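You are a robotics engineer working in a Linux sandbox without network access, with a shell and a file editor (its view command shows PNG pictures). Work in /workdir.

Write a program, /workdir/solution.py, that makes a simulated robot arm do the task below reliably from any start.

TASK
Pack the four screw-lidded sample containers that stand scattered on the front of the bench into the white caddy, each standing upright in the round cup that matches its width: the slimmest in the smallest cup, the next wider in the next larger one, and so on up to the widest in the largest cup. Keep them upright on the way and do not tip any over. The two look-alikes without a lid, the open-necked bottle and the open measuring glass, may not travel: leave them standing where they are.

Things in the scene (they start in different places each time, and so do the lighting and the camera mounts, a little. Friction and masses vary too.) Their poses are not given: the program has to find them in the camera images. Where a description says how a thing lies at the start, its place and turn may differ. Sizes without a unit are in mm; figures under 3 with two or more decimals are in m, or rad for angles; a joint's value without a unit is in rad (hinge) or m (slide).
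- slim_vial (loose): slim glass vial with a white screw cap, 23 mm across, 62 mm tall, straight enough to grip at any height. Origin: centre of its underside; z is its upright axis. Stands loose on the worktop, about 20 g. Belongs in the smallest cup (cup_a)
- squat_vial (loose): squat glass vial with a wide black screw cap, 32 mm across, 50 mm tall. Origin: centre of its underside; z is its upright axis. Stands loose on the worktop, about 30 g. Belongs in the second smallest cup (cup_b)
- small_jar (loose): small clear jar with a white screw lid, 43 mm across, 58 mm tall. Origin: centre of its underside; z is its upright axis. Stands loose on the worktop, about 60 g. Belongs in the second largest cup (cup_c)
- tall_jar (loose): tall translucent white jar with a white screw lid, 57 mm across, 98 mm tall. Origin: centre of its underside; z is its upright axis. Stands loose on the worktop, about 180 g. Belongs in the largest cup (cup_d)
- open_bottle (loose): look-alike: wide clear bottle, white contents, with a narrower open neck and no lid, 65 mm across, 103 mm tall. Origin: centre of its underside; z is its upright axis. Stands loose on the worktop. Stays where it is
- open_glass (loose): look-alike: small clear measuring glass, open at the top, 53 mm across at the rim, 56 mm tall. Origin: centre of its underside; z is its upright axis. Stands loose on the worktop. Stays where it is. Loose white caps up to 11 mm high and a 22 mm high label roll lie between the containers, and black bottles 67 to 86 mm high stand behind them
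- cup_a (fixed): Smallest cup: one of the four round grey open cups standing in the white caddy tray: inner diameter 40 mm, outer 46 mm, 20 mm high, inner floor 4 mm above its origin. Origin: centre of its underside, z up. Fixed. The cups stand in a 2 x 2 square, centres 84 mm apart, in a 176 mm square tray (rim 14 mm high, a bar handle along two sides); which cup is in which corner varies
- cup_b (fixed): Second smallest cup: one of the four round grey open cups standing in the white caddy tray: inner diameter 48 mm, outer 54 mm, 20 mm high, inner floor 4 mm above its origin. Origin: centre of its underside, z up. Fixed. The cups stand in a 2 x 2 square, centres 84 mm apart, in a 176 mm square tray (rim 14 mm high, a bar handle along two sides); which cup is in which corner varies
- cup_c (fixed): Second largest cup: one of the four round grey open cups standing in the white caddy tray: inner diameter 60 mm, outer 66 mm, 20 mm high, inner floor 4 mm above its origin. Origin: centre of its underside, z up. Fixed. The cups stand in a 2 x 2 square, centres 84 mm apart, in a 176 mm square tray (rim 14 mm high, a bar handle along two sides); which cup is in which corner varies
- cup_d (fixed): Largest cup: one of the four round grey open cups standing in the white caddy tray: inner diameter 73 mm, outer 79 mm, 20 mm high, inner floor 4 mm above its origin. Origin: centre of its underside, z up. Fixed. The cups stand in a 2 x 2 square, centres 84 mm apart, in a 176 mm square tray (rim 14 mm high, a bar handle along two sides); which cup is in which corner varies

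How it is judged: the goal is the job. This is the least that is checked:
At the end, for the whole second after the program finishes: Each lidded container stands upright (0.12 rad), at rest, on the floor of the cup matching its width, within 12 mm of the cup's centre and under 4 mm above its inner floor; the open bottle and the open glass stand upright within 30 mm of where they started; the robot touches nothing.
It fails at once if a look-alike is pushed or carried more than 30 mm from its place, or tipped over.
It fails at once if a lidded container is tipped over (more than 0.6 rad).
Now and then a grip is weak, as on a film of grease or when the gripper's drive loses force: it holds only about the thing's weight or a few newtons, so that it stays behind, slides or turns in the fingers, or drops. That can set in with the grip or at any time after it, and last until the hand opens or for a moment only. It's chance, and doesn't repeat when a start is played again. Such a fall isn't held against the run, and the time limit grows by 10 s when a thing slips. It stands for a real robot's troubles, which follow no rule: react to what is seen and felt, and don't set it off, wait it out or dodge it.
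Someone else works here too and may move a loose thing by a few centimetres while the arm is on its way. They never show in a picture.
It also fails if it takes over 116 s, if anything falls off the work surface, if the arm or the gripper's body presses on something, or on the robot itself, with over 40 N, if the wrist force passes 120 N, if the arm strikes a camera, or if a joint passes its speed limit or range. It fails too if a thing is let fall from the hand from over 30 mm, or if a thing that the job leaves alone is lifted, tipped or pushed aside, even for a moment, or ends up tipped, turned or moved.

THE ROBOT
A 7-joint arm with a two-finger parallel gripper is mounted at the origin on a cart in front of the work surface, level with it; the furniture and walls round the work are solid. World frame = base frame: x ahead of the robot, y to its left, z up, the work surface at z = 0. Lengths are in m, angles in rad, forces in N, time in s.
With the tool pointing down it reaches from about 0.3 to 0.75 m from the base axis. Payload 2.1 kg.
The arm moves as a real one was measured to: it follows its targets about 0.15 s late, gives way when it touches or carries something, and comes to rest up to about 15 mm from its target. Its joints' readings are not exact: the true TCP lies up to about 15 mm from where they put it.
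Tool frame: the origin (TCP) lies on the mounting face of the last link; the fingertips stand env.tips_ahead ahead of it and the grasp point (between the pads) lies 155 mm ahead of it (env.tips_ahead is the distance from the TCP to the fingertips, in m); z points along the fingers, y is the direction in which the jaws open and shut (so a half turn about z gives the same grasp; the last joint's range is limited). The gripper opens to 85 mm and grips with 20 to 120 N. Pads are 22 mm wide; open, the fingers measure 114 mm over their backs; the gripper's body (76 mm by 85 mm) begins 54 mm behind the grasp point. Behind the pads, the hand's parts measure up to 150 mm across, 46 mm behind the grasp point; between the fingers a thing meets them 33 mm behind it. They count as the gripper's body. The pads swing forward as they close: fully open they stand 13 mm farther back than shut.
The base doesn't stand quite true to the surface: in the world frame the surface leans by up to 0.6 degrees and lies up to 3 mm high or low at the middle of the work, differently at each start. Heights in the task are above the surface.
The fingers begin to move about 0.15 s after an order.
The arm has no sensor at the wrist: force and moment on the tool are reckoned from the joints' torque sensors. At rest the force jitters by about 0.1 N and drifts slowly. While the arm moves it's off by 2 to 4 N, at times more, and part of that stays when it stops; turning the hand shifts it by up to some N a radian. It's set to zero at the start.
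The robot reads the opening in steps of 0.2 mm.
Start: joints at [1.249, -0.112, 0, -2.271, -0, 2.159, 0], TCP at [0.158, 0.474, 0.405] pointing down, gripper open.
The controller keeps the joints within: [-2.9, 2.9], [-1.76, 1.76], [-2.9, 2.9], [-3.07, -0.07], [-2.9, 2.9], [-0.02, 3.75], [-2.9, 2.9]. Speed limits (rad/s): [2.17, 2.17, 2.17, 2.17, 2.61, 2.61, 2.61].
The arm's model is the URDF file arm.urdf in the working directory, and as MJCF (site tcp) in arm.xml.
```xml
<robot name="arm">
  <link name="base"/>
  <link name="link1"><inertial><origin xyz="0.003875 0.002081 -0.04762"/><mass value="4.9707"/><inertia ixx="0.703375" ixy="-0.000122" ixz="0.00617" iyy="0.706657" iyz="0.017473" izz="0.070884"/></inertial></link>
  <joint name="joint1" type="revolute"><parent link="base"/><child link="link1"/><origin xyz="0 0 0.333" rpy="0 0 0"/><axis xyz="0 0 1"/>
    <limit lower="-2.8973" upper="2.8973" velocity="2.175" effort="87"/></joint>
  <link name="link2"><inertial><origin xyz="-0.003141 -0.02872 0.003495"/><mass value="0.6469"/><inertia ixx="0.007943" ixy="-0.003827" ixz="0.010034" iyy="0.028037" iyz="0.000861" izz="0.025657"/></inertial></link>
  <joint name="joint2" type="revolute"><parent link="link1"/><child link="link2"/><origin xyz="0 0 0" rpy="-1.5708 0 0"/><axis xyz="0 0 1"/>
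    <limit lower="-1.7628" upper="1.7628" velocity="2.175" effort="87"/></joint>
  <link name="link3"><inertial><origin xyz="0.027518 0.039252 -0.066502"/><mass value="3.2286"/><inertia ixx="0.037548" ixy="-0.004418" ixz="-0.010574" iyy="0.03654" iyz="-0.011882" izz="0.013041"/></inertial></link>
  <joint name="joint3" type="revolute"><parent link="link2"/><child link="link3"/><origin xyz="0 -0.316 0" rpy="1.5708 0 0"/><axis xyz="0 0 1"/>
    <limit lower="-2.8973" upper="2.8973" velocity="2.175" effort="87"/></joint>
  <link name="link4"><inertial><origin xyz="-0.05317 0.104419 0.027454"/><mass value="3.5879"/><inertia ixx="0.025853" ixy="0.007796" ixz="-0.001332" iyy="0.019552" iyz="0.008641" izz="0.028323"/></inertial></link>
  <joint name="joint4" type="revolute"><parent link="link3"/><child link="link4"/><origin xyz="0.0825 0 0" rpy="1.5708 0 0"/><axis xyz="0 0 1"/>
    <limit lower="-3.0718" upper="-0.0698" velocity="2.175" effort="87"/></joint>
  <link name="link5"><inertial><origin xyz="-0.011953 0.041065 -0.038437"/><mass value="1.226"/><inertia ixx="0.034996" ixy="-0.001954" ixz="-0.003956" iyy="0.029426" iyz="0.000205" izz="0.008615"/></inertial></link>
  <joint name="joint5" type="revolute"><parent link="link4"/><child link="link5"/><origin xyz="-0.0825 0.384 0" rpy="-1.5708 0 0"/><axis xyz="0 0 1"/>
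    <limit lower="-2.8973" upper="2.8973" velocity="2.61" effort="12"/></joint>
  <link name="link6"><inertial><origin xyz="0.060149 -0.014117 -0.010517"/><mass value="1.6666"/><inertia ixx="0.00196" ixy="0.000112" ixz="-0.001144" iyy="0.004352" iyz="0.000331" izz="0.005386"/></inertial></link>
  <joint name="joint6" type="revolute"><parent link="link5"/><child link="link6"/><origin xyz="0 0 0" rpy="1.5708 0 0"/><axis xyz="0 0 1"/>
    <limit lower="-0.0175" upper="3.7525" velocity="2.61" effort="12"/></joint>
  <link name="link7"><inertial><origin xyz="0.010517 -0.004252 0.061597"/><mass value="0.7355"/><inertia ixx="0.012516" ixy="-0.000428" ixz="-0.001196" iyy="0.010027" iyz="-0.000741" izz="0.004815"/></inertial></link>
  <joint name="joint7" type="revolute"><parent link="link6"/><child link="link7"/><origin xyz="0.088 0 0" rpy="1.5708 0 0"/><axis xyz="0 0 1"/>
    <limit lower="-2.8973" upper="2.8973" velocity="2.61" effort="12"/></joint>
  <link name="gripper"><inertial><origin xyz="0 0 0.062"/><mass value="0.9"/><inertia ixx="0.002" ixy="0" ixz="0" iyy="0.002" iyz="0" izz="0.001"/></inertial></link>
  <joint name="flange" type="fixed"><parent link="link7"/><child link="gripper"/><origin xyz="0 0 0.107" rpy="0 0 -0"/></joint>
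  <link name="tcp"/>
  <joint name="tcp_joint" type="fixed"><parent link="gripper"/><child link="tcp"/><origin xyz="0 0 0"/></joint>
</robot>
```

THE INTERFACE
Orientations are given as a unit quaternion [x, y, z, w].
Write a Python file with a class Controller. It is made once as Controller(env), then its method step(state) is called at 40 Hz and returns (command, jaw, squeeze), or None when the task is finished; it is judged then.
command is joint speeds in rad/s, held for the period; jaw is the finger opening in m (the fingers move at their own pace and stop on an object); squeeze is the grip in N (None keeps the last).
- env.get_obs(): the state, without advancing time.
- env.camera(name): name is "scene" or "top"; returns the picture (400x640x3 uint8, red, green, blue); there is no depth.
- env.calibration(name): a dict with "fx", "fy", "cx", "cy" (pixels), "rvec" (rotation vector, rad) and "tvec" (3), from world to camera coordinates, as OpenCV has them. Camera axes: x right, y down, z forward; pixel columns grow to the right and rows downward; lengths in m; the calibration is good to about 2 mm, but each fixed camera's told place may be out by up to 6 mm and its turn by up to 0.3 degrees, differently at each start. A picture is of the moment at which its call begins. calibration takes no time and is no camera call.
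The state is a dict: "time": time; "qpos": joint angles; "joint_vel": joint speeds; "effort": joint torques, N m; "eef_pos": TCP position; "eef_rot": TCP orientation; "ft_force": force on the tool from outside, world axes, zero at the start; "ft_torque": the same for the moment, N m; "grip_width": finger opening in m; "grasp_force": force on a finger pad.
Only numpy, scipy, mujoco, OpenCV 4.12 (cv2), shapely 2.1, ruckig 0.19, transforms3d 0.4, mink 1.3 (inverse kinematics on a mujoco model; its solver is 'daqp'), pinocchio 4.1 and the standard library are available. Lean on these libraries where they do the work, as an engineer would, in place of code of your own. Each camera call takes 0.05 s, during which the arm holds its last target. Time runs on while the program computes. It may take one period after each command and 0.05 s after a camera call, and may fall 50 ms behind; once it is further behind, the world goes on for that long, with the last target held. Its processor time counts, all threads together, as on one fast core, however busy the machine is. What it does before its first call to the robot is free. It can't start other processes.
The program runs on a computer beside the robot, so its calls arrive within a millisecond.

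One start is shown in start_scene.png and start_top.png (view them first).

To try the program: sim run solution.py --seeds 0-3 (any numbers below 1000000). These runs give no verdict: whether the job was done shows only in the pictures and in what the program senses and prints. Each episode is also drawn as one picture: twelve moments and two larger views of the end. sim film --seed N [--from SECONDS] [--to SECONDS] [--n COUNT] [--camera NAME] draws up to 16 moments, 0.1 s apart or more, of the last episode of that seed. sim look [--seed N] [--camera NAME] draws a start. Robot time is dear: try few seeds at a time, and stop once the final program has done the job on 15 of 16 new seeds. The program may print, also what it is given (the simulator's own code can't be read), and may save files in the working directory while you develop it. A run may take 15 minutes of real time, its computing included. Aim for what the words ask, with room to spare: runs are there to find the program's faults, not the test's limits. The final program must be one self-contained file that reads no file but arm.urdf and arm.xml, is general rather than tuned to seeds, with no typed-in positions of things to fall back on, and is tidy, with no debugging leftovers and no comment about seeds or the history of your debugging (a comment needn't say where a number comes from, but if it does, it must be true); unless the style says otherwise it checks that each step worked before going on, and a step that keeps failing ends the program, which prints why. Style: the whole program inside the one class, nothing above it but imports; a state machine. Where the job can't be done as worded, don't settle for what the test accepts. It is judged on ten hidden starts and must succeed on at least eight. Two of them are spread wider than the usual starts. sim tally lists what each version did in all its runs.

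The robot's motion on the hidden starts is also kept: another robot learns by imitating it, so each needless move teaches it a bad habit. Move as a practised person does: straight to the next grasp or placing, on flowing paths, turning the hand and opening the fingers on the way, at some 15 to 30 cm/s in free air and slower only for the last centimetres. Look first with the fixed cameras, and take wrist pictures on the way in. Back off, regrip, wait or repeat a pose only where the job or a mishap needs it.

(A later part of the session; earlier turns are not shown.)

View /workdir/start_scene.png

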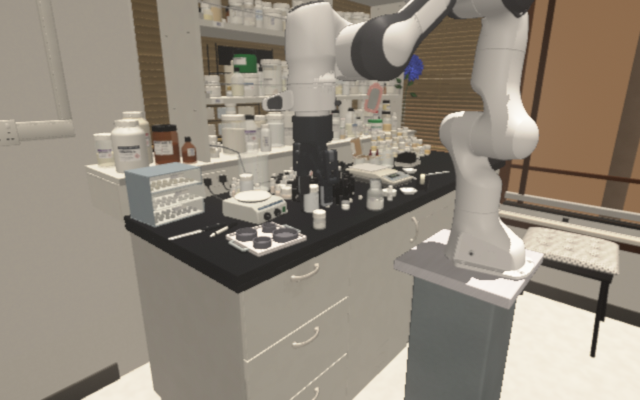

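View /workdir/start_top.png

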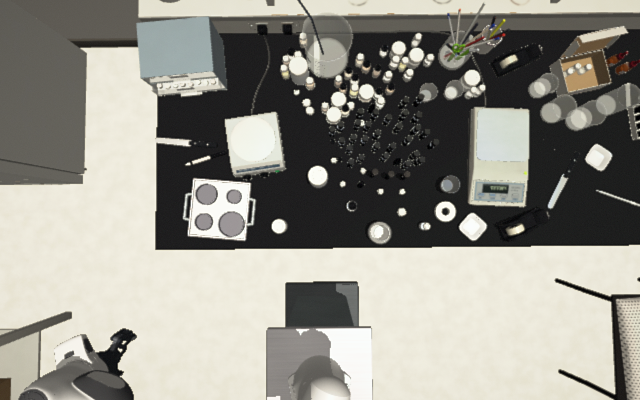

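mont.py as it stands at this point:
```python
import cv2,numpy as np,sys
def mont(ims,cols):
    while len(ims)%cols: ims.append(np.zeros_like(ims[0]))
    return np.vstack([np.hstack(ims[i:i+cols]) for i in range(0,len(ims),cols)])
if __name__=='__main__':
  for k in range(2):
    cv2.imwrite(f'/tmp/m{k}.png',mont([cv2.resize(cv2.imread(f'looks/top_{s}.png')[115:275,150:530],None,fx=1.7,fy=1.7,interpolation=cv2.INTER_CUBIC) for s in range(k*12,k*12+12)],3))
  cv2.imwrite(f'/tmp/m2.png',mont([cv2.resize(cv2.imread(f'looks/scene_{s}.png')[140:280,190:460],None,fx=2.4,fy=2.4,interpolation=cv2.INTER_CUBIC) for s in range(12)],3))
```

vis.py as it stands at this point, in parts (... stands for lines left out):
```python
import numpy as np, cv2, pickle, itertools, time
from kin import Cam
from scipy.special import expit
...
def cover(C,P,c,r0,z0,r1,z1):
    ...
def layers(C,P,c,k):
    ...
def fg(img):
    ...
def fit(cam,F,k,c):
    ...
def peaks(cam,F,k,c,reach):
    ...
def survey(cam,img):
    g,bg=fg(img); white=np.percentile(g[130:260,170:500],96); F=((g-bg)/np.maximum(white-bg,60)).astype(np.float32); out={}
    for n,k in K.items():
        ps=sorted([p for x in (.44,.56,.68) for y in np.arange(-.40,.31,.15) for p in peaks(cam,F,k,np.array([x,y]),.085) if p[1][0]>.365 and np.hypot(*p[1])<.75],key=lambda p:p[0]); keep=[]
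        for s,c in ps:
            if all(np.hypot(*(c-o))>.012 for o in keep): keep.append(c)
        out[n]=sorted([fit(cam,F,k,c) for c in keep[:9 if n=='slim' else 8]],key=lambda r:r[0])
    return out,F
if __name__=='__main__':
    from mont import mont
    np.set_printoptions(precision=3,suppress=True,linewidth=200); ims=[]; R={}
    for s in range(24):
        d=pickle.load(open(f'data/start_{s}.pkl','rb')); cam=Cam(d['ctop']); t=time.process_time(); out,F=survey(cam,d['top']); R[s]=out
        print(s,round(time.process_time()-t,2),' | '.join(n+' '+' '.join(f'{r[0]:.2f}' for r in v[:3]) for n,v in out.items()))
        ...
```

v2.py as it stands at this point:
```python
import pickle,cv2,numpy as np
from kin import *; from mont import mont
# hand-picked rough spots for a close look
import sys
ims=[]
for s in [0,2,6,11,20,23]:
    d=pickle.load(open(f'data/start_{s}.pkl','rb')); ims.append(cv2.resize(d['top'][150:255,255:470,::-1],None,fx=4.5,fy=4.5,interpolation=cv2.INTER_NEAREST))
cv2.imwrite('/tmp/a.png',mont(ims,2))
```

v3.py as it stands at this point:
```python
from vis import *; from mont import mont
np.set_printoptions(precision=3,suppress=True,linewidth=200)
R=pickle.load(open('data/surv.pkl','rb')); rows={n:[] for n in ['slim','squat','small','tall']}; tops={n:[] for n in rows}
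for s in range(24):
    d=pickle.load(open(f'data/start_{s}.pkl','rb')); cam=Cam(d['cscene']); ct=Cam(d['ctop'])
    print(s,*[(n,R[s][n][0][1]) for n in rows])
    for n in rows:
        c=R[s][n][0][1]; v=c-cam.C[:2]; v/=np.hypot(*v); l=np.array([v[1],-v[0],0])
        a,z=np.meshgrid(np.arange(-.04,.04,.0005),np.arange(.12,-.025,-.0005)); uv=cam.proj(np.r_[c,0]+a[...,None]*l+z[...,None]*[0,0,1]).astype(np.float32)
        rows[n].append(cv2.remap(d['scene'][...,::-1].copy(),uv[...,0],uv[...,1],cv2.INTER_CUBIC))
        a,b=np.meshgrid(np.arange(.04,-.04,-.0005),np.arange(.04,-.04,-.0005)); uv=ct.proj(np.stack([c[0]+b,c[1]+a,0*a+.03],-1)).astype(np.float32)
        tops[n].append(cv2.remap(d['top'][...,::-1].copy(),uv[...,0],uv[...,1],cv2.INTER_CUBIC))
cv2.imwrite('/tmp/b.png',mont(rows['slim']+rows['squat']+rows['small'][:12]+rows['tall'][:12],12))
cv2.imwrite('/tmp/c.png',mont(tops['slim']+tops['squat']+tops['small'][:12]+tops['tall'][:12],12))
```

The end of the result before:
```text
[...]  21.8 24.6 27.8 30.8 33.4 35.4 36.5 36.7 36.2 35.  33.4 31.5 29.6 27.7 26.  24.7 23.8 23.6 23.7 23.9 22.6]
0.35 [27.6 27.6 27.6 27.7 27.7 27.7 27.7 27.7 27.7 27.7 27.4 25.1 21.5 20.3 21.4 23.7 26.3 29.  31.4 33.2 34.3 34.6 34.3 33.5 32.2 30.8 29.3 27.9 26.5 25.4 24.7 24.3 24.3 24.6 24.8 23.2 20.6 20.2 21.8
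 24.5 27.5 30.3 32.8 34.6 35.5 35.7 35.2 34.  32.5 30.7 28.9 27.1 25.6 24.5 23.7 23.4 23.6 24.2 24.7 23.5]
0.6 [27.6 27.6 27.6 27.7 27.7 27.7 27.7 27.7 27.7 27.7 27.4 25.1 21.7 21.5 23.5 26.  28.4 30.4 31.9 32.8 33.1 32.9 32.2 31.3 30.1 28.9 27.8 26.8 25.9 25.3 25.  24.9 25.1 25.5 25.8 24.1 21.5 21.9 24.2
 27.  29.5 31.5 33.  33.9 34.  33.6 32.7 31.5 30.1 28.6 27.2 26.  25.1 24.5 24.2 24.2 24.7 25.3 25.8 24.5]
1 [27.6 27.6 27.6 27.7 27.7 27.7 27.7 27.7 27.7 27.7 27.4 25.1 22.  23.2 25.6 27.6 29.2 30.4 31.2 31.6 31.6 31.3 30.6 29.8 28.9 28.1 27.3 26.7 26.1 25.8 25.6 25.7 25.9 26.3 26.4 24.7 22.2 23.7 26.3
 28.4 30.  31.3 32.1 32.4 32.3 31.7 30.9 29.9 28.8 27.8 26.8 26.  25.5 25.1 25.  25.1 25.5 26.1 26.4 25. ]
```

```bash
cd /workdir; cat > solution.py <<'E'
import itertools
from types import SimpleNamespace

import cv2
import mink
import mujoco
import numpy as np
import shapely
from scipy.optimize import linear_sum_assignment
from scipy.spatial.transform import Rotation
from scipy.special import expit


class Controller:
    """Packs the four lidded containers into the caddy's cups."""

    DT = 0.025

    # Each thing as the top camera sees it: a body (r0, z0, r1, z1) under a flat face (r, z),
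    # with the brightness range of each (0 is the bench, 1 the white tray).
    KINDS = {
        "tall_jar": SimpleNamespace(radius=0.0285, height=0.098, body=(0.0288, 0.004, 0.028, 0.082),
                                    face=(0.0276, 0.098), shades=((0.15, 0.75), (0.75, 1.15))),
        "small_jar": SimpleNamespace(radius=0.0215, height=0.058, body=(0.021, 0.003, 0.021, 0.05),
                                     face=(0.0212, 0.058), shades=((0.2, 0.85), (0.75, 1.15))),
        "label_roll": SimpleNamespace(radius=0.031, height=0.022, body=(0.031, 0.011, 0.031, 0.019),
                                      face=(0.011, 0.015), shades=((0.7, 1.15), (-0.1, 0.15))),
        "open_bottle": SimpleNamespace(radius=0.0325, height=0.103, body=(0.031, 0.01, 0.032, 0.058),
                                       face=(0.018, 0.103), shades=((0.25, 0.95), (0.25, 1.05))),
        "open_glass": SimpleNamespace(radius=0.0265, height=0.056, body=(0.0205, 0.001, 0.027, 0.054),
                                      face=(0.018, 0.01), shades=((0.1, 0.4), (0.2, 0.65))),
        "squat_vial": SimpleNamespace(radius=0.016, height=0.05, body=(0.0155, 0.013, 0.0142, 0.031),
                                      face=(0.0135, 0.05), shades=((0.5, 1.05), (-0.1, 0.05))),
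        "slim_vial": SimpleNamespace(radius=0.0115, height=0.062, body=(0.0111, 0.01, 0.0104, 0.056),
                                     face=(0.008, 0.062), shades=((0.5, 0.95), (0.75, 1.15))),
    }
    LOOSE_CAPS = tuple(SimpleNamespace(radius=r, height=0.011, body=(r, 0.001, r, 0.009), face=(r - 0.001, 0.009),
                                       shades=((0.4, 1.1), (0.6, 1.15))) for r in (0.009, 0.0105, 0.012))
    CUP_RADIUS = {"slim_vial": 0.023, "squat_vial": 0.027, "small_jar": 0.033, "tall_jar": 0.0395}
    GRIP_HEIGHT = {"slim_vial": 0.029, "squat_vial": 0.025, "small_jar": 0.027, "tall_jar": 0.064}
    TRAY_HALF, TRAY_RIM, CUP_OFFSET, CUP_RIM, CUP_FLOOR = 0.088, 0.014, 0.042, 0.020, 0.004
    CLUTTER_HEIGHT = 0.09
    REACH = 0.75

    # Markers on the arm.
    WRIST_CAP = SimpleNamespace(radius=0.034, height=0.180, outward=0.002, lean=0.17)
    HAND_BASE = SimpleNamespace(radius=0.0375, top=0.004)

    # Calibration errors that are estimated: joint offsets, camera poses, the surface.
    JOINTS, SURFACE = slice(0, 7), slice(19, 22)
    CAMERA = {"top": slice(7, 13), "scene": slice(13, 19)}
    PRIOR = np.r_[[0.007] * 7, [0.003] * 12, 0.002, 0.006, 0.006]

    # The arm's servo as a spring and damper in the joints and at the tool, with dry friction.
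    JOINT_STIFFNESS = np.diag([40.0, 30, 50, 25, 35, 25, 10])
    JOINT_DAMPING = np.diag([5.0, 6.5, 5, 5, 3, 2.1, 1])
    TOOL_STIFFNESS = np.diag([750.0] * 3 + [15] * 3)
    TOOL_DAMPING = np.diag([33.0] * 3 + [1.8] * 3)
    FRICTION = np.array([0.8, 0.8, 0.8, 0.75, 0.8, 0.85, 0.38])
    SERVO_DELAY = 4
    MAX_JOINT_SPEED = 1.9

    GRASP_POINT = 0.155
    SQUEEZE = 40.0
    TRAVEL_SPEED, VERTICAL_SPEED, TURN_SPEED = 0.26, 0.17, 1.3
    SMOOTHING = np.convolve(np.ones(12), np.ones(5)) / 60
    MAX_TRIES = 4

    def __init__(self, env):
        cv2.setNumThreads(1)
        self.env = env
        self.model = mujoco.MjModel.from_xml_path("arm.xml")
        self.data = mujoco.MjData(self.model)
        self.ik = mink.Configuration(self.model)
        self.tool_task = mink.FrameTask("tcp", "site", position_cost=1.0, orientation_cost=0.3)
        self.elbow_task = mink.PostureTask(self.model, cost=np.eye(7)[2] * 0.3)
        self.elbow_task.set_target(np.zeros(7))
        self.ik_limits = [mink.ConfigurationLimit(self.model)]

        self.obs = env.get_obs()
        self.told = {name: env.calibration(name) for name in self.CAMERA}
        self.covariance = np.diag(self.PRIOR ** 2)
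        self.set_errors(np.zeros(len(self.PRIOR)))

        q = np.array(self.obs["qpos"])
        point, axes = self.tool(q, self.GRASP_POINT)
        self.ik.update(q)
        start = np.r_[point, np.arctan2(axes[1, 0], axes[0, 0]), np.zeros(7)]
        self.recent = np.tile(start, (len(self.SMOOTHING), 1))
        self.path = np.empty((0, 4))
        self.reference = np.tile(q, (self.SERVO_DELAY + 1, 1))
        self.target = q.copy()
        self.wanted_target = q.copy()
        self.push = np.zeros(3)
        self.lag = np.zeros(3)
        self.clock = self.obs["time"]
        self.jaw = 0.085

        self.pixel = {}
        self.packed = {}
        self.tries = dict.fromkeys(self.CUP_RADIUS, 0)
        self.job = None
        self.shot = None
        self.pictures = []
        self.enter("survey")

    # ------------------------------------------------------------------ state machine

    def step(self, state):
        self.obs = state
        self.track()
        if self.shot:
            camera, self.shot = self.shot, None
            getattr(self, "look_" + camera)()
        getattr(self, "state_" + self.state)()
        if self.state == "done":
            return None
        return self.servo(), self.jaw, self.SQUEEZE

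    def enter(self, state):
        self.state, self.entered = state, self.obs["time"]

    def elapsed(self):
        return self.obs["time"] - self.entered

    def say(self, text):
        print(f"{self.obs['time']:5.1f} s  {text}")

    def give_up(self, reason):
        self.say("stopping: " + reason)
        self.enter("done")

    def state_done(self):
        pass

    def state_survey(self):
        top, scene = self.picture("top"), self.picture("scene")
        missing = self.survey(top, scene)
        if not missing:
            self.choose()
        elif self.obs["time"] > 3:
            self.give_up("cannot find " + ", ".join(missing))

    def choose(self):
        todo = [name for name in self.CUP_RADIUS if name not in self.packed]
        if not todo:
            self.withdraw()
            return
        options = []
        for name in todo:
            cost = self.best_yaw(name, self.grasp_point(name), self.opening(name))[1]
            cost += 3 * np.linalg.norm(self.position(name) - self.cameras["scene"].place)
            options.append((cost, name))
        self.job = min(options)[1]
        self.tries[self.job] += 1
        if self.tries[self.job] > self.MAX_TRIES:
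            self.give_up(f"{self.job} is still not packed after {self.MAX_TRIES} tries")
            return
        self.say("fetching " + self.job)
        self.yaw = self.best_yaw(self.job, self.grasp_point(self.job), self.opening(self.job))[0]
        self.aim_at_container()
        self.pictures = self.schedule_reach()
        self.baseline = None
        self.enter("reach")

    def aim_at_container(self):
        self.goal = self.grasp_point(self.job)
        self.plan(self.goal, self.yaw, self.opening(self.job), slow=(0.025, 0.08))

    def state_reach(self):
        name = self.job
        if self.moved_off(0.02):
            self.jaw = self.opening(name)
        if np.linalg.norm(self.grasp_point(name) - self.goal) > 0.0007:
            self.aim_at_container()
        self.take_due_picture()
        if self.touching(self.goal, 7.0):
            self.say("touched something on the way down")
            self.back_off()
        elif self.remaining() < 0.003 and np.linalg.norm(self.lag[:2]) < 0.003:
            self.jaw = 0.0
            self.enter("close")
        elif self.elapsed() > 10:
            self.back_off()

    def state_close(self):
        name = self.job
        width = self.obs["grip_width"]
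        if self.obs["grasp_force"] > 0.5 * self.SQUEEZE or self.elapsed() > 1.2:
            if abs(width - 2 * self.KINDS[name].radius) > 0.008:
                self.say(f"no grip on {name}: opening {width * 1000:.0f} mm")
                self.back_off()
                return
            self.grip_width = width
            self.hang = self.grasp_point(name)[2] - self.position(name)[2]
            self.yaw = self.best_yaw(name, self.cup(name) + [0, 0, self.hang], self.release_opening(name))[0]
            self.aim_at_cup()
            self.pictures = self.schedule_carry()
            self.baseline = None
            self.enter("carry")

    def aim_at_cup(self):
        self.goal = self.cup(self.job) + [0, 0, self.hang - 0.006]
        self.plan(self.goal, self.yaw, self.grip_width, slow=(0.028, 0.045), held=self.job)

    def state_carry(self):
        name = self.job
        if self.obs["grip_width"] < self.grip_width - 0.009:
            self.say(f"lost {name}")
            self.back_off()
            return
        if np.linalg.norm(self.cup(name) + [0, 0, self.hang - 0.006] - self.goal) > 0.0007:
            self.aim_at_cup()
        self.take_due_picture()
        if self.touching(self.goal, 3.5) or self.remaining() < 0.0003:
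            above = self.hand()[2] - self.goal[2] - 0.006
            self.say(f"set {name} down {above * 1000:.1f} mm above the expected floor")
            self.halt()
            self.jaw = self.release_opening(name)
            self.enter("release")

    def state_release(self):
        name = self.job
        if self.obs["grip_width"] > self.grip_width + 0.008:
            self.pixel[name] = self.pixel_of(name, self.hand()[:2])
            self.packed[name] = False
            self.choose()
        elif self.elapsed() > 2:
            self.give_up("the hand does not open")

    def back_off(self):
        self.halt()
        self.jaw = self.opening(self.job)
        self.withdraw()

    def withdraw(self):
        here = self.recent[-1, :4]
        self.goal = np.r_[here[:2] * (1 - 0.15 / np.linalg.norm(here[:2])), 0.17]
        self.plan(self.goal, here[3], self.jaw)
        self.pictures = []
        self.enter("withdraw")

    def state_withdraw(self):
        if self.remaining() < 0.002:
            self.look_top()
            self.look_scene()
            if len(self.packed) == len(self.CUP_RADIUS):
                self.enter("done")
            else:
                self.choose()

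    def take_due_picture(self):
        if self.pictures and len(self.path) + self.idle_left() <= self.pictures[0][0]:
            self.shot = self.pictures.pop(0)[1]

    def schedule_reach(self):
        poses = self.forecast()
        total = len(poses)
        centre = self.position(self.job) + [0, 0, self.KINDS[self.job].height / 2]
        clear = [i for i in range(0, total, 2)
                 if not self.hidden("top", centre, self.KINDS[self.job].radius + 0.004, self.skeleton(poses[i]))]
        ticks = []
        if clear:
            ticks.append((clear[-1] + 3, "top"))
        if not self.packed:
            ticks += [(int(0.35 * total), "top"), (int(0.48 * total), "scene")]
        low = np.nonzero((poses[:, 2] < self.goal[2] + 0.075) & (np.linalg.norm(poses[:, :2] - self.goal[:2], axis=1) < 0.05))[0]
        ticks.append((low[0], "scene"))
        return [(total - tick, camera) for tick, camera in sorted(ticks)]

    def schedule_carry(self):
        poses = self.forecast()
        total = len(poses)
        near = np.nonzero(np.linalg.norm(poses[:, :2] - self.goal[:2], axis=1) < 0.04)[0][0]
        return [(total - near + 10, "top"), (total - near, "scene")]

    def touching(self, goal, force):
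        """Whether the last, vertical part of a move has met something."""
        if self.baseline is None:
            if np.linalg.norm(self.hand()[:2] - goal[:2]) < 0.008 and self.hand()[2] < goal[2] + 0.06:
                self.baseline = self.obs["ft_force"][2]
            return False
        self.baseline += np.clip(self.obs["ft_force"][2] - self.baseline, -0.15, 0.03)
        return self.obs["ft_force"][2] - self.baseline > force

    # ------------------------------------------------------------------ hand geometry and planning

    def opening(self, name):
        return min(0.085, 2 * self.KINDS[name].radius + 0.034)

    def release_opening(self, name):
        return 2 * self.KINDS[name].radius + 0.022

    def tips(self, width):
        """How far the fingertips stand ahead of the grasp point at an opening."""
        return self.env.tips_ahead - self.GRASP_POINT - 0.0572 + np.sqrt(0.0575 ** 2 - (width / 2 - 0.0055) ** 2)

    def grasp_point(self, name):
        return self.position(name) + [0, 0, self.GRIP_HEIGHT[name] + self.tips(2 * self.KINDS[name].radius)]

    def hand_boxes(self, width):
        """Rows of half thickness, half span and underside height, relative to the grasp point."""
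        tips = self.tips(width)
        return np.array([[0.012, width / 2 + 0.015, -tips],
                         [0.020, width / 2 + 0.022, 0.035 - tips],
                         [0.020, 0.075, 0.044],
                         [0.038, 0.043, 0.054]])

    def obstacles(self, skip=None):
        """Rows of x, y, radius and top height."""
        rows = [np.r_[self.position(name)[:2], self.KINDS[name].radius,
                      self.position(name)[2] + self.KINDS[name].height] for name in self.pixel if name != skip]
        rows += [np.r_[self.cup(name)[:2], radius, self.cup(name)[2] + self.CUP_RIM - self.CUP_FLOOR]
                 for name, radius in self.CUP_RADIUS.items()]
        clutter = self.lift(self.clutter, self.CLUTTER_HEIGHT / 2)
        clutter = np.c_[clutter[:, :2], np.full(len(clutter), 0.008), clutter[:, 2] + self.CLUTTER_HEIGHT / 2]
        return np.vstack([rows, clutter])

    @staticmethod
    def gaps(xy, yaw, boxes, obstacles):
        """Horizontal gap of each pose's boxes to each obstacle, indexed [pose, box, obstacle]."""
        dx, dy = (obstacles[None, :, :2] - xy[:, None]).transpose(2, 0, 1)
        cos, sin = np.cos(yaw)[:, None], np.sin(yaw)[:, None]
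        across = np.abs(dx * cos + dy * sin)[:, None] - boxes[:, 0, None]
        along = np.abs(dx * sin - dy * cos)[:, None] - boxes[:, 1, None]
        return np.hypot(np.maximum(across, 0), np.maximum(along, 0)) - obstacles[:, 2]

    def best_yaw(self, name, point, width):
        """The turn of the hand at a point that keeps clear of the neighbours, and its cost."""
        now = self.recent[-1, 3]
        yaws = np.arctan2(point[1], point[0]) + np.arange(-2.5, 2.5, 0.05)
        obstacles = self.obstacles(skip=name)
        obstacles = obstacles[np.linalg.norm(obstacles[:, :2] - point[:2], axis=1) < 0.15]
        boxes = self.hand_boxes(width)
        gaps = self.gaps(np.tile(point[:2], (len(yaws), 1)), yaws, boxes, obstacles)
        headroom = point[2] + boxes[:, 2, None] - obstacles[:, 3]
        room = np.maximum(gaps, 4 * headroom).min(axis=(1, 2), initial=0.025)
        view = point - self.cameras["scene"].place
        cost = (((0.025 - room) / 0.01) ** 2 + 0.15 * np.abs(yaws - now)
                + 0.6 * np.sin(yaws - np.arctan2(view[1], view[0])) ** 2)
        return yaws[cost.argmin()], cost.min()

    def plan(self, goal, yaw, width, slow=(0.0, 1.0), held=None):
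        """Replace the path by the lowest arch to the goal that clears everything under it."""
        start, end = self.recent[-1, :4], np.r_[goal, yaw]
        distance = np.linalg.norm(end[:2] - start[:2])
        corners = [start]
        if distance > 0.004 or abs(yaw - start[3]) > 0.05:
            share = np.linspace(0, 1, 2 + int(distance / 0.012) + int(abs(yaw - start[3]) / 0.15))
            line = start + share[:, None] * (end - start)
            obstacles = self.obstacles(skip=held)
            near = shapely.distance(shapely.LineString(line[[0, -1], :2]), shapely.points(obstacles[:, :2])) < 0.13
            obstacles, boxes = obstacles[near], self.hand_boxes(max(width, self.obs["grip_width"]))
            if held:
                radius = self.KINDS[held].radius
                boxes = np.vstack([boxes, [radius, radius, -self.hang]])
            under = self.gaps(line[:, :2], line[:, 3], boxes, obstacles) < 0.015
            needed = (under * (obstacles[:, 3] - boxes[:, 2, None])).max(axis=(1, 2), initial=0.0)
            needed = np.maximum(needed, self.CUP_RIM - boxes[:, 2].min()) + 0.028
            needed[0], needed[-1] = max(needed[0], start[2]), max(needed[-1], end[2])
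            hull = shapely.MultiPoint(np.r_[np.c_[share, needed], [[0, -1], [1, -1]]]).convex_hull
            for s, z in sorted(corner for corner in set(hull.exterior.coords) if corner[1] > -1):
                corner = start + s * (end - start)
                corner[2] = z
                corners.append(corner)
        if corners[-1][2] > end[2] + slow[0]:
            corners.append(end + [0, 0, slow[0], 0])
        corners = np.array(corners + [end])
        legs = np.diff(corners, axis=0)
        times = np.max([np.linalg.norm(legs[:, :3], axis=1) / self.TRAVEL_SPEED,
                        np.abs(legs[:, 2]) / self.VERTICAL_SPEED, np.abs(legs[:, 3]) / self.TURN_SPEED], axis=0)
        times[-1] = max(times[-1], abs(legs[-1, 2]) / slow[1])
        times = np.r_[0, np.cumsum(times)]
        ticks = np.arange(1, times[-1] / self.DT + 1) * self.DT
        self.path = np.stack([np.interp(ticks, times, column) for column in corners.T], axis=1)
        self.origin = start[:2].copy()

    def forecast(self):
        """The smoothed poses to come, one for each period."""
        raw = np.vstack([self.recent[1:, :4], self.path])
        raw = np.vstack([raw, np.tile(raw[-1], (len(self.SMOOTHING) - 1, 1))])
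        return np.stack([np.convolve(column, self.SMOOTHING, "valid") for column in raw.T], axis=1)

    def idle_left(self):
        """Periods until the smoothing has caught up with the end of the path."""
        moving = np.abs(self.recent[:, :4] - self.recent[-1, :4]).max(axis=1) > 1e-6
        return len(self.SMOOTHING) - 1 if len(self.path) else int(moving.sum())

    def remaining(self):
        return np.inf if len(self.path) else np.linalg.norm(self.SMOOTHING @ self.recent[:, :3] - self.recent[-1, :3])

    def moved_off(self, distance):
        return np.linalg.norm(self.hand()[:2] - self.origin) > distance or not self.packed

    def halt(self):
        """Drop the path and stay where the hand is."""
        self.path = np.empty((0, 4))
        self.recent[:] = self.SMOOTHING @ self.recent
        self.recent[:, 2] = self.hand()[2]
        self.push[2] = min(self.push[2], 0) * 0 + max(self.push[2], self.free_push)

    # ------------------------------------------------------------------ arm control

    def tool(self, q, ahead=0.0):
        """The point on the tool axis this far ahead of the TCP, and the tool's axes."""
        self.data.qpos[:] = q
        mujoco.mj_kinematics(self.model, self.data)
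        axes = self.data.site_xmat[0].reshape(3, 3).copy()
        return self.data.site_xpos[0] + ahead * axes[:, 2], axes

    def hand(self):
        return self.tool(self.obs["qpos"] + self.errors[self.JOINTS], self.GRASP_POINT)[0]

    def track(self):
        """Integrate the grasp point's lag behind its reference into a small correcting force."""
        self.lag = self.tool(self.reference[1], self.GRASP_POINT)[0] - self.tool(self.obs["qpos"], self.GRASP_POINT)[0]
        self.push = np.clip(self.push + 1500 * self.DT * np.clip(self.lag, -0.003, 0.003), -6, 6)
        if self.state == "survey" or self.baseline is None:
            self.free_push = self.push[2]

    def advance(self):
        """Move the joint reference on by one period of the smoothed path."""
        pose = self.path[0] if len(self.path) else self.recent[-1, :4]
        self.recent = np.vstack([self.recent[1:], np.r_[pose, self.errors[self.JOINTS]]])
        self.path = self.path[1:]
        x, y, z, yaw, *offsets = self.SMOOTHING @ self.recent
        self.tool_task.set_target(mink.SE3.from_rotation_and_translation(
            mink.SO3.from_rpy_radians(np.pi, 0, yaw), np.array([x, y, z + self.GRASP_POINT])))
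        for _ in range(2):
            speed = mink.solve_ik(self.ik, [self.tool_task, self.elbow_task], self.DT, "daqp",
                                  damping=1e-6, limits=self.ik_limits)
            self.ik.integrate_inplace(speed, self.DT)
        self.reference = np.vstack([self.reference[1:], self.ik.q - offsets])

    def servo(self):
        """Joint speeds that lead the reference by what damping, inertia and friction will take."""
        now = self.env.get_obs()["time"]
        periods = int(np.clip(round((now - self.clock) / self.DT), 1, 3))
        self.clock = now
        for _ in range(periods):
            self.advance()
        q = self.reference[-1]
        speed = (q - self.reference[-2]) / self.DT
        acceleration = (q - self.reference[-2] - self.reference[-3] + self.reference[-4]) / (2 * self.DT ** 2)
        point = self.tool(q, self.GRASP_POINT)[0]
        mujoco.mj_comPos(self.model, self.data)
        mujoco.mj_makeM(self.model, self.data)
        jacobian, at_grasp, inertial = np.zeros((6, 7)), np.zeros((3, 7)), np.zeros(7)
        mujoco.mj_jacSite(self.model, self.data, jacobian[:3], jacobian[3:], 0)
        mujoco.mj_jac(self.model, self.data, at_grasp, None, point, self.model.nbody - 1)
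        mujoco.mj_mulM(self.model, self.data, inertial, np.clip(acceleration, -6, 6))
        torque = ((self.JOINT_DAMPING + jacobian.T @ self.TOOL_DAMPING @ jacobian) @ speed + inertial
                  + self.FRICTION * np.tanh(speed / 0.015) + at_grasp.T @ self.push)
        wanted = q + np.linalg.solve(self.JOINT_STIFFNESS + jacobian.T @ self.TOOL_STIFFNESS @ jacobian, torque)
        if self.shot:
            wanted = wanted + speed * self.DT  # the target stands still during the coming picture
        change = (wanted - self.wanted_target) / periods
        command = (change + 0.6 * (wanted - self.target - change)) / self.DT
        command /= max(1.0, np.abs(command).max() / self.MAX_JOINT_SPEED)
        self.wanted_target = wanted
        self.target = self.target + command * self.DT
        return command

    # ------------------------------------------------------------------ calibration

    def camera(self, name, errors):
        told, error = self.told[name], errors[self.CAMERA[name]]
        axes = cv2.Rodrigues(np.array(told["rvec"], float))[0]
        return SimpleNamespace(place=error[:3] - axes.T @ told["tvec"], axes=axes @ cv2.Rodrigues(error[3:])[0],
                               focal=np.array([told["fx"], told["fy"]]), centre=np.array([told["cx"], told["cy"]]))

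    def set_errors(self, errors):
        self.errors = errors
        self.cameras = {name: self.camera(name, errors) for name in self.CAMERA}

    def project(self, name, points, errors=None):
        camera = self.cameras[name] if errors is None else self.camera(name, errors)
        local = (points - camera.place) @ camera.axes.T
        return local[..., :2] / local[..., 2:] * camera.focal + camera.centre

    def surface(self, xy, errors=None):
        height, *slope = (self.errors if errors is None else errors)[self.SURFACE]
        return height + (xy - np.array([0.5, 0.0])) @ slope

    def lift(self, pixels, height, errors=None):
        """The points this high above the surface that the top camera sees at these pixels."""
        camera = self.cameras["top"] if errors is None else self.camera("top", errors)
        flat = (np.asarray(pixels) - camera.centre) / camera.focal
        rays = flat @ camera.axes[:2] + camera.axes[2]
        slope = (self.errors if errors is None else errors)[self.SURFACE][1:]
        drop = self.surface(camera.place[:2], errors) + height - camera.place[2]
        return camera.place + rays * (drop / (rays[..., 2] - rays[..., :2] @ slope))[..., None]

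    def position(self, name):
        """The centre of a thing's underside."""
        height = self.KINDS[name].height
        return self.lift(self.pixel[name], height) - [0, 0, height]

    def pixel_of(self, name, xy):
        return self.project("top", np.r_[xy, self.surface(xy) + self.KINDS[name].height])

    def cup(self, name):
        """The centre of the floor of a container's cup."""
        return self.lift(self.cup_pixel[name], self.TRAY_RIM) + [0, 0, self.CUP_FLOOR - self.TRAY_RIM]

    def register(self, camera, picture, anchor, outline, normals, noise):
        """Find an outline near its predicted place and update the calibration (a Kalman step).

        anchor maps calibration errors to a world point on the outlined thing; outline is in pixels,
        with normals towards the brighter side.
        """
        expected = self.project(camera, anchor(self.errors))
        nudged = self.errors + 1e-5 * np.eye(len(self.errors))
        slopes = np.array([self.project(camera, anchor(e), e) - expected for e in nudged]).T / 1e-5
        spread = slopes @ self.covariance @ slopes.T + noise ** 2 * np.eye(2)
        found = self.match(picture, outline, normals, int(np.clip(3.5 * np.sqrt(spread.diagonal().max()), 2, 16)))
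        if found is None or found[0] @ np.linalg.solve(spread, found[0]) > 16:
            return False
        gain = self.covariance @ slopes.T @ np.linalg.inv(spread)
        self.covariance = self.covariance - gain @ slopes @ self.covariance
        self.set_errors(self.errors + gain @ found[0])
        return True

    def normals(self, camera, points, directions):
        """Pixels of outline points, and their unit normals given as world directions."""
        pixels = self.project(camera, points)
        normals = self.project(camera, points + 0.001 * directions) - pixels
        return pixels, normals / np.linalg.norm(normals, axis=1, keepdims=True)

    def wrist_cap(self, q):
        """The centre of the dark cap on top of the wrist, and two axes in its plane."""
        cap = self.WRIST_CAP
        point, axes = self.tool(q, -cap.height)
        outward, _, sideways = self.data.xmat[6].reshape(3, 3).T
        return point + cap.outward * outward, outward * np.cos(cap.lean) + axes[:, 2] * np.sin(cap.lean), sideways.copy()

    def register_wrist(self, picture):
        centre, first, second = self.wrist_cap(picture.q + self.errors[self.JOINTS])
        angles = np.linspace(0, 2 * np.pi, 48, endpoint=False)[:, None]
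        spokes = np.cos(angles) * first + np.sin(angles) * second
        outline = self.normals("top", centre + self.WRIST_CAP.radius * spokes, spokes)
        return self.register("top", picture, lambda e: self.wrist_cap(picture.q + e[self.JOINTS])[0], *outline, 0.3)

    def cylinder(self, centre, axis, radius, sides):
        """Outline of a cylinder from the scene camera: its flanks, and the near arc of the end at centre."""
        view = centre - self.cameras["scene"].place
        side = np.cross(view, axis) / np.linalg.norm(np.cross(view, axis))
        angles = np.linspace(-0.9, 0.9, 12)[:, None]
        arc = centre + radius * (np.sin(angles) * side + np.cos(angles) * np.cross(side, axis))
        flanks = [centre + sign * radius * side + sides[:, None] * axis for sign in (-1, 1)]
        directions = np.repeat([-axis, -side, side], [len(arc), len(sides), len(sides)], axis=0)
        return self.normals("scene", np.vstack([arc] + flanks), directions)

    def register_hand(self, picture):
        base = self.HAND_BASE
        centre, axes = self.tool(picture.q + self.errors[self.JOINTS], base.top)
        outline = self.cylinder(centre, axes[:, 2], base.radius, np.linspace(0.006, 0.038, 10))
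        return self.register("scene", picture, lambda e: self.tool(picture.q + e[self.JOINTS], base.top + 0.015)[0],
                             *outline, 0.4)

    def register_tray(self, picture):
        points, outward = self.tray_edges(self.lift(self.tray_pixel, self.TRAY_RIM), self.tray_yaw)
        facing = ((self.cameras["scene"].place - points) * outward).sum(axis=1) > 0
        points[facing, 2] -= self.TRAY_RIM
        pixels = self.project("scene", points)
        along = self.project("scene", points + 0.001 * np.cross([0, 0, 1], outward)) - pixels
        normals = along[:, ::-1] * [1, -1] / np.linalg.norm(along, axis=1, keepdims=True)
        return self.register("scene", picture, lambda e: self.lift(self.tray_pixel, self.TRAY_RIM, e),
                             pixels, normals, 0.3)

    def register_thing(self, picture, name):
        kind, foot = self.KINDS[name], self.position(name)
        if self.hidden("scene", foot + [0, 0, 0.012], kind.radius, self.occluders(picture.q, name)):
            return False
        pixels, normals = self.cylinder(foot, np.array([0, 0, 1.0]), kind.radius, np.linspace(0.006, 0.028, 8))
        return self.register("scene", picture,
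                             lambda e: self.lift(self.pixel[name], kind.height, e) - [0, 0, kind.height],
                             pixels, -normals, 0.5)

    # ------------------------------------------------------------------ pictures

    def picture(self, camera):
        q = np.array(self.env.get_obs()["qpos"])
        grey = cv2.cvtColor(self.env.camera(camera), cv2.COLOR_RGB2GRAY).astype(np.float32)
        return SimpleNamespace(grey=grey, q=q)

    @staticmethod
    def sample(image, pixels):
        pixels = np.asarray(pixels, np.float32)
        flat = pixels.reshape(-1, pixels.shape[-2], 2)
        return cv2.remap(image, flat, None, cv2.INTER_LINEAR, borderMode=cv2.BORDER_REPLICATE).reshape(pixels.shape[:-1])

    def match(self, picture, pixels, normals, reach):
        """The shift (pixels) and turn that lay an outline on dark-to-bright edges, or None."""
        if pixels.min() < 0 or np.any(pixels.max(axis=0) > picture.grey.shape[::-1]):
            return None
        steps = np.arange(-reach, reach + 1)
        shifts = np.stack(np.meshgrid(steps, steps), axis=-1).reshape(-1, 1, 2)
        contrast = self.sample(picture.grey, pixels + shifts + normals) - self.sample(picture.grey, pixels + shifts - normals)
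        shift = shifts[np.tanh(contrast / 60).sum(axis=1).argmax(), 0].astype(float)

        offsets = np.arange(-3, 3.01, 0.25)
        profiles = self.sample(picture.grey, (pixels + shift)[:, None] + offsets[:, None] * normals[:, None])
        rise = np.maximum(profiles[:, 4:] - profiles[:, :-4], 0)
        weights = np.maximum(rise - 0.5 * rise.max(axis=1, keepdims=True), 1e-9)
        edges = weights @ offsets[2:-2] / weights.sum(axis=1)
        arms = pixels - pixels.mean(axis=0)
        design = np.c_[normals, arms[:, 0] * normals[:, 1] - arms[:, 1] * normals[:, 0], np.ones(len(edges))]
        seen = rise.max(axis=1) > 12
        trust = seen * 1.0
        for _ in range(6):
            weighted = design.T * trust
            fit = np.linalg.solve(weighted @ design + np.diag([0.01, 0.01, 200, 1]), weighted @ edges)
            misses = edges - design @ fit
            trust = seen / (1 + (misses / 0.5) ** 2) ** 2
        good = seen & (np.abs(misses) < 0.7)
        if good.mean() < 0.55 or np.linalg.eigvalsh(normals[good].T @ normals[good])[0] < 4:
            return None
        return shift + fit[:2], fit[2]

    def skeleton(self, pose):
        """Spheres (x, y, z, radius) that cover the hand and wrist at a pose of the grasp point."""
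        point, yaw = pose[:3], pose[3]
        out = np.r_[point[:2], 0] / np.linalg.norm(point[:2])
        left, up = np.cross([0, 0, 1], out), np.array([0, 0, 1.0])
        jaws = np.array([np.sin(yaw), -np.cos(yaw), 0])
        handle = np.array([np.cos(yaw - np.pi / 4), np.sin(yaw - np.pi / 4), 0])
        wrist = point + 0.262 * up - 0.088 * out
        spheres = [np.r_[point + z * up, 0.046] for z in np.arange(0.09, 0.33, 0.038)]
        spheres += [np.r_[point + z * up + sign * 0.052 * jaws, 0.022] for z in (0.0, 0.025, 0.05, 0.08) for sign in (-1, 1)]
        spheres += [np.r_[point + 0.06 * up, 0.03], np.r_[point + 0.18 * up + 0.06 * handle, 0.033]]
        spheres += [np.r_[wrist + y * left, 0.052] for y in (0.0, 0.045, 0.085)]
        spheres += [np.r_[wrist + 0.045 * out, 0.05], np.r_[wrist + 0.07 * (left - out + 0.5 * up), 0.06]]
        return np.array(spheres)

    def arm_spheres(self, q):
        point, axes = self.tool(q + self.errors[self.JOINTS], self.GRASP_POINT)
        return self.skeleton(np.r_[point, np.arctan2(axes[1, 0], axes[0, 0])])

    def occluders(self, q, skip):
        """Spheres that cover the arm and all standing things but one."""
        spheres = [self.arm_spheres(q)]
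        for name in self.pixel:
            kind, foot = self.KINDS[name], self.position(name)
            if name != skip and name != "label_roll":
                heights = np.arange(kind.height - 0.5 * kind.radius, 0, -kind.radius)
                spheres.append([np.r_[foot + [0, 0, z], kind.radius] for z in heights])
        return np.vstack(spheres)

    def hidden(self, camera, point, radius, spheres):
        """Whether any sphere cuts into a camera's view of a ball round a point."""
        place = self.cameras[camera].place
        ray = point - place
        share = (spheres[:, :3] - place) @ ray / (ray @ ray)
        apart = np.linalg.norm(spheres[:, :3] - place - share[:, None] * ray, axis=1)
        return bool(np.any((share < 1) & (apart < spheres[:, 3] + radius * share)))

    # ------------------------------------------------------------------ finding things from above

    def tray_edges(self, centre, yaw):
        """Points along the outside of the tray's rim, with outward normals."""
        angles = yaw + np.repeat(np.arange(4), 20) * np.pi / 2
        outward = np.c_[np.cos(angles), np.sin(angles), 0 * angles]
        along = np.tile(np.linspace(-0.083, 0.083, 20), 4)[:, None] * np.cross([0, 0, 1], outward)
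        return centre + self.TRAY_HALF * outward + along, outward

    def find_caddy(self, picture):
        """Find the tray and tell its cups apart."""
        cell = 0.005
        xs, ys = np.arange(0.2, 0.85, cell), np.arange(-0.75, 0.75, cell)
        grid = np.stack(np.meshgrid(xs, ys, [self.TRAY_RIM], indexing="ij"), axis=-1)[:, :, 0]
        plan = self.sample(picture.grey, self.project("top", grid))
        x, y = np.mgrid[-23:24, -23:24] * cell
        best = (0.0,)
        for yaw in np.arange(0, np.pi / 2, np.pi / 36):
            a, b = np.abs(x * np.cos(yaw) + y * np.sin(yaw)), np.abs(y * np.cos(yaw) - x * np.sin(yaw))
            white = (np.maximum(a, b) < self.TRAY_HALF) - 0.35 * (np.hypot(a - self.CUP_OFFSET, b - self.CUP_OFFSET) < 0.03)
            _, score, _, (j, i) = cv2.minMaxLoc(cv2.matchTemplate(plan, white.astype(np.float32), cv2.TM_CCOEFF_NORMED))
            if score > best[0]:
                best = (score, grid[i + 23, j + 23], yaw)
        if best[0] < 0.5:
            return False
        _, centre, yaw = best
        for _ in range(3):
            pixels, normals = self.normals("top", *self.tray_edges(centre, yaw))
            found = self.match(picture, pixels, -normals, 2)
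            if found is None:
                return False
            self.tray_pixel = self.project("top", centre) + found[0]
            centre, yaw = self.lift(self.tray_pixel, self.TRAY_RIM), yaw - found[1]
        self.tray_yaw = yaw

        angles = yaw + np.pi / 4 + np.arange(4) * np.pi / 2
        cups = centre + np.sqrt(2) * self.CUP_OFFSET * np.c_[np.cos(angles), np.sin(angles), 0 * angles]
        angles = np.linspace(0, 2 * np.pi, 40, endpoint=False)
        spokes = np.c_[np.cos(angles), np.sin(angles), 0 * angles]
        radii = np.array(list(self.CUP_RADIUS.values()))[:, None, None]
        inside, outside = (self.sample(picture.grey, self.project("top", cups[:, None, None] + (radii + d) * spokes))
                           for d in (-0.002, 0.003))
        for corner, size in zip(*linear_sum_assignment((outside - inside).mean(axis=2), maximize=True)):
            self.cup_pixel[list(self.CUP_RADIUS)[size]] = self.project("top", cups[corner])
        return True

    def learn_bench(self, picture):
        """The bench's outline and shade, and the shade of white, from the first picture."""
        grey = picture.grey
        u, v = self.tray_pixel.astype(int)
        around = grey[max(v - 45, 0):v + 45, max(u - 45, 0):u + 45]
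        dark, self.white = np.percentile(around, [15, 90])
        _, labels, stats, _ = cv2.connectedComponentsWithStats(
            cv2.erode(np.uint8(grey < 0.6 * dark + 0.4 * self.white), np.ones((5, 5), np.uint8)))
        beside = labels[max(v - 45, 0):v + 45, max(u - 45, 0):u + 45]
        bench = labels == np.bincount(beside[beside > 0]).argmax()
        self.bench = cv2.fillConvexPoly(np.zeros(grey.shape, np.uint8), cv2.convexHull(cv2.findNonZero(np.uint8(bench))), 1)
        bare = bench & (grey < cv2.erode(cv2.medianBlur(grey, 5), np.ones((21, 21), np.uint8)) + 25)
        weight = cv2.blur(np.float32(bare), (41, 41)) + 1e-3
        self.bench_shade = (cv2.blur(grey * bare, (41, 41)) + 1e-3 * dark) / weight

    def relief(self, picture):
        """A top picture scaled so that the bare bench is 0 and white is 1."""
        return np.float32((picture.grey - self.bench_shade) / (self.white - self.bench_shade))

    def cover(self, ground, xy, r0, z0, r1, z1):
        """How much of each ground point an upright cone frustum at xy hides from the top camera."""
        place = self.cameras["top"].place
        k0, k1 = place[2] / (place[2] - z0), place[2] / (place[2] - z1)
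        dx, dy = (ground[..., i] - place[i] - (xy[i] - place[i]) * k0 for i in (0, 1))
        sweep = (xy - place[:2]) * (k1 - k0) + 1e-7
        length, growth = np.hypot(*sweep), r1 * k1 - r0 * k0
        along, across = (dx * sweep[0] + dy * sweep[1]) / length, np.abs(dx * sweep[1] - dy * sweep[0]) / length
        sine = np.clip(growth / length, -0.999, 0.999)
        t = np.clip((along + across * sine / np.sqrt(1 - sine ** 2)) / length, 0, 1)
        return expit((r0 * k0 + t * growth - np.hypot(along - t * length, across)) / 0.0011)

    def layers(self, ground, xy, kind):
        face = self.cover(ground, xy, *kind.face, *kind.face)
        return np.stack([self.cover(ground, xy, *kind.body) * (1 - face), face], axis=-1)

    def window(self, xy, kind, margin):
        """Pixel grid round a thing."""
        u, v = self.project("top", np.r_[xy, kind.height / 2]).round().astype(int)
        half = int(kind.radius / 0.003 + margin)
        return np.stack(np.meshgrid(np.arange(u - half, u + half + 1), np.arange(v - half, v + half + 1)), axis=-1)

    def fit(self, relief, kind, xy, backdrop=None):
        """Fit a thing's look near xy; returns the relative misfit and the better xy."""
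        pixels = self.window(xy, kind, 9)
        ground = self.lift(pixels, 0.0)
        inside = self.cover(ground, xy, kind.radius + 0.007, 0, kind.radius + 0.007, kind.height) > 0.5
        ground, seen = ground[inside], self.sample(relief, pixels)[inside]
        under = 0.0 if backdrop is None else self.sample(backdrop, pixels)[inside]
        low, high = np.array(kind.shades).T
        trust = np.ones(len(seen))

        def draw(layers):
            return layers @ shades + under * (1 - layers.sum(axis=1))

        for rounds_left in range(4, -1, -1):
            layers = self.layers(ground, xy, kind)
            weighted = layers.T * trust
            shades = np.clip(np.linalg.solve(weighted @ layers + 0.3 * np.eye(2), 0.15 * (low + high) + weighted @ (
                seen - under * (1 - layers.sum(axis=1)))), low, high)
            drawn = draw(layers)
            misses = seen - drawn
            trust = 1 / (1 + (misses / 0.3) ** 2)
            if rounds_left:
                slopes = np.stack([draw(self.layers(ground, xy + d, kind)) - drawn for d in 3e-4 * np.eye(2)], axis=1) / 3e-4
                weighted = slopes.T * trust
                xy = xy + np.clip(np.linalg.solve(weighted @ slopes + 100 * np.eye(2), weighted @ misses), -0.003, 0.003)
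        return np.sqrt((trust * misses ** 2).sum() / ((drawn - under) ** 2).sum()), xy

    def search(self, relief, kind, centres, reach, count, taken):
        """The best fits of a thing within reach of the centres, as (misfit, xy), best first."""
        peaks, span = [], int(reach / 0.003)
        for centre in centres:
            template = np.float32(self.layers(self.lift(self.window(centre, kind, 5), 0.0), centre, kind)
                                  @ np.mean(kind.shades, axis=1))
            area = self.sample(relief, self.window(centre, kind, 5 + span))
            cost = cv2.matchTemplate(area, template, cv2.TM_SQDIFF) / (template ** 2).sum()
            rows, columns = np.nonzero((cost == cv2.erode(cost, np.ones((7, 7)))) & (cost < 0.9))
            pixels = self.project("top", np.r_[centre, kind.height / 2]) + np.c_[columns, rows] - span
            places = self.lift(pixels, kind.height / 2)[:, :2]
            usable = (self.sample(self.bench, pixels[None])[0] > 0) & (np.hypot(*places.T) < self.REACH) if len(rows) else []
            peaks += zip(cost[rows, columns][usable], places[usable])
        starts = []
        for _, xy in sorted(peaks, key=lambda peak: peak[0]):
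            if (len(starts) < count and all(np.hypot(*(xy - other)) > 0.012 for other in starts)
                    and all(np.hypot(*(xy - other)) > radius + 0.5 * kind.radius for other, radius in taken)):
                starts.append(xy)
        return sorted((self.fit(relief, kind, xy) for xy in starts), key=lambda found: found[0])

    def taken(self, skip):
        """Places and radii of the caddy and of the known things but one."""
        spots = [(self.position(name)[:2], self.KINDS[name].radius) for name in self.pixel if name != skip]
        return spots + [(self.cup(name)[:2], 0.05) for name in self.CUP_RADIUS]

    def survey(self, top, scene):
        """Find everything in the first pictures; returns the names of what was not found."""
        self.pixel, self.cup_pixel = {}, {}
        if not self.find_caddy(top):
            return ["the caddy"]
        self.learn_bench(top)
        self.register_tray(scene)
        self.register_hand(scene)
        self.empty_caddy = relief = self.relief(top)
        tiles = [np.array(xy) for xy in itertools.product((0.41, 0.55, 0.69), np.arange(-0.56, 0.57, 0.14))
                 if np.hypot(*xy) < self.REACH + 0.08]
        self.debug = {}
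        for name, kind in self.KINDS.items():
            fits = self.search(relief, kind, tiles, 0.08, 10 if name == "slim_vial" else 5, self.taken(name))
            self.debug[name] = fits
            if name == "slim_vial":
                self.small_things = fits
            if fits and fits[0][0] < 0.48:
                self.pixel[name] = self.pixel_of(name, fits[0][1])
        for name in ("tall_jar", "small_jar", "open_bottle", "squat_vial"):
            if name in self.pixel:
                self.register_thing(scene, name)
        self.map_clutter(relief)
        return [name for name in self.CUP_RADIUS if name not in self.pixel]

    def map_clutter(self, relief):
        """Pixels of whatever else stands on the bench; its height is not known."""
        pixels = np.stack(np.mgrid[1:relief.shape[1]:3, 1:relief.shape[0]:3], axis=-1).reshape(-1, 2)
        busy = cv2.dilate(relief * cv2.erode(self.bench, np.ones((3, 3), np.uint8)), np.ones((3, 3), np.uint8)) > 0.07
        pixels = pixels[busy[pixels[:, 1], pixels[:, 0]]]
        ground = self.lift(pixels, 0.0)
        keep = np.hypot(*ground[:, :2].T) < self.REACH + 0.12
        known = [(self.position(name)[:2], self.KINDS[name]) for name in self.pixel]
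        for xy, kind in known + [(xy, self.LOOSE_CAPS[-1]) for misfit, xy in self.small_things if misfit < 0.45]:
            keep &= self.cover(ground, xy, kind.radius + 0.011, 0, kind.radius + 0.011, kind.height) < 0.5
        local = Rotation.from_euler("z", -self.tray_yaw).apply(ground - self.lift(self.tray_pixel, 0.0))
        a, b = np.sort(np.abs(local[:, :2]), axis=1).T
        keep &= (b > self.TRAY_HALF + 0.012) & ((b > self.TRAY_HALF + 0.034) | (a > 0.055))
        self.clutter = pixels[keep]

    def look_top(self):
        picture = self.picture("top")
        self.register_wrist(picture)
        relief, arm = self.relief(picture), self.arm_spheres(picture.q)
        for name in self.pixel:
            kind, foot = self.KINDS[name], self.position(name)
            if (name == self.job and self.state == "carry") or self.hidden("top", foot + [0, 0, kind.height / 2], kind.radius, arm):
                continue
            if name in self.packed:
                misfit, xy = self.fit(relief, kind, foot[:2], self.empty_caddy)
                self.say(f"{name} in cup: misfit {misfit:.2f} off {(xy - self.cup(name)[:2]) * 1000}")
                continue
            misfit, xy = self.fit(relief, kind, foot[:2])
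            if misfit > 0.45:
                fits = self.search(relief, kind, [foot[:2]], 0.07, 3, self.taken(name))
                if not fits or fits[0][0] > 0.45:
                    self.say(f"cannot see {name} {misfit:.2f}")
                    continue
                misfit, xy = fits[0]
            if np.hypot(*(xy - foot[:2])) > 0.004:
                self.say(f"{name} has moved {np.hypot(*(xy - foot[:2])) * 1000:.0f} mm")
            self.pixel[name] = self.pixel_of(name, xy)

    def look_scene(self):
        picture = self.picture("scene")
        self.register_hand(picture)
E
cat > off.py <<'E'
import pickle,sys,time,numpy as np,cv2,glob
from solution import Controller
from mont import mont
np.set_printoptions(precision=2,suppress=True,linewidth=220)
class Env:
    tips_ahead=.1734
    def __init__(s,d): s.d=d
    def get_obs(s): return s.d['obs']
    def calibration(s,n): return s.d['c'+n]
    def camera(s,n): return s.d[n]
class C(Controller):
    def match(s,pic,px,n,reach):
        r=super().match(pic,px,n,reach); s.ml.append((len(px),reach,r)); return r
def load(seed):
    d=pickle.load(open(f'data/start_{seed}.pkl','rb')); c=C(Env(d)); c.ml=[]; t=time.process_time(); c.top,c.scene=c.picture('top'),c.picture('scene'); c.miss=c.survey(c.top,c.scene); c.t=time.process_time()-t; return c,d
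if __name__=='__main__':
  ims=[]
  for seed in range(int(sys.argv[1]),int(sys.argv[2])):
    c,d=load(seed)
    print(seed,c.miss,round(c.t,2),' | '.join(n[:7]+' '+' '.join(f'{r[0]:.2f}' for r in v[:2]) for n,v in c.debug.items()))
    print('      ',*[(n,re,None if r is None else r[0]) for n,re,r in c.ml[3:]])
    im=cv2.resize(d['top'][115:275,160:520,::-1],None,fx=1.8,fy=1.8); T=lambda u:tuple(((u-[160,115]+.5)*1.8).astype(int))
    for u in c.clutter: cv2.circle(im,T(u),0,(0,200,0),-1)
    for n,u in c.pixel.items(): cv2.putText(im,n.replace('open_','')[:5],T(u),0,.5,(0,0,255),1)
    for n,u in c.cup_pixel.items(): cv2.circle(im,T(u),int(c.CUP_RADIUS[n]/.00305*1.8),(255,0,0),1)
    ims.append(im)
  cv2.imwrite('/tmp/a.png',mont(ims[:12],3)); cv2.imwrite('/tmp/b.png',mont(ims[12:],3))
E
export OMP_NUM_THREADS=1; python off.py 0 24
```

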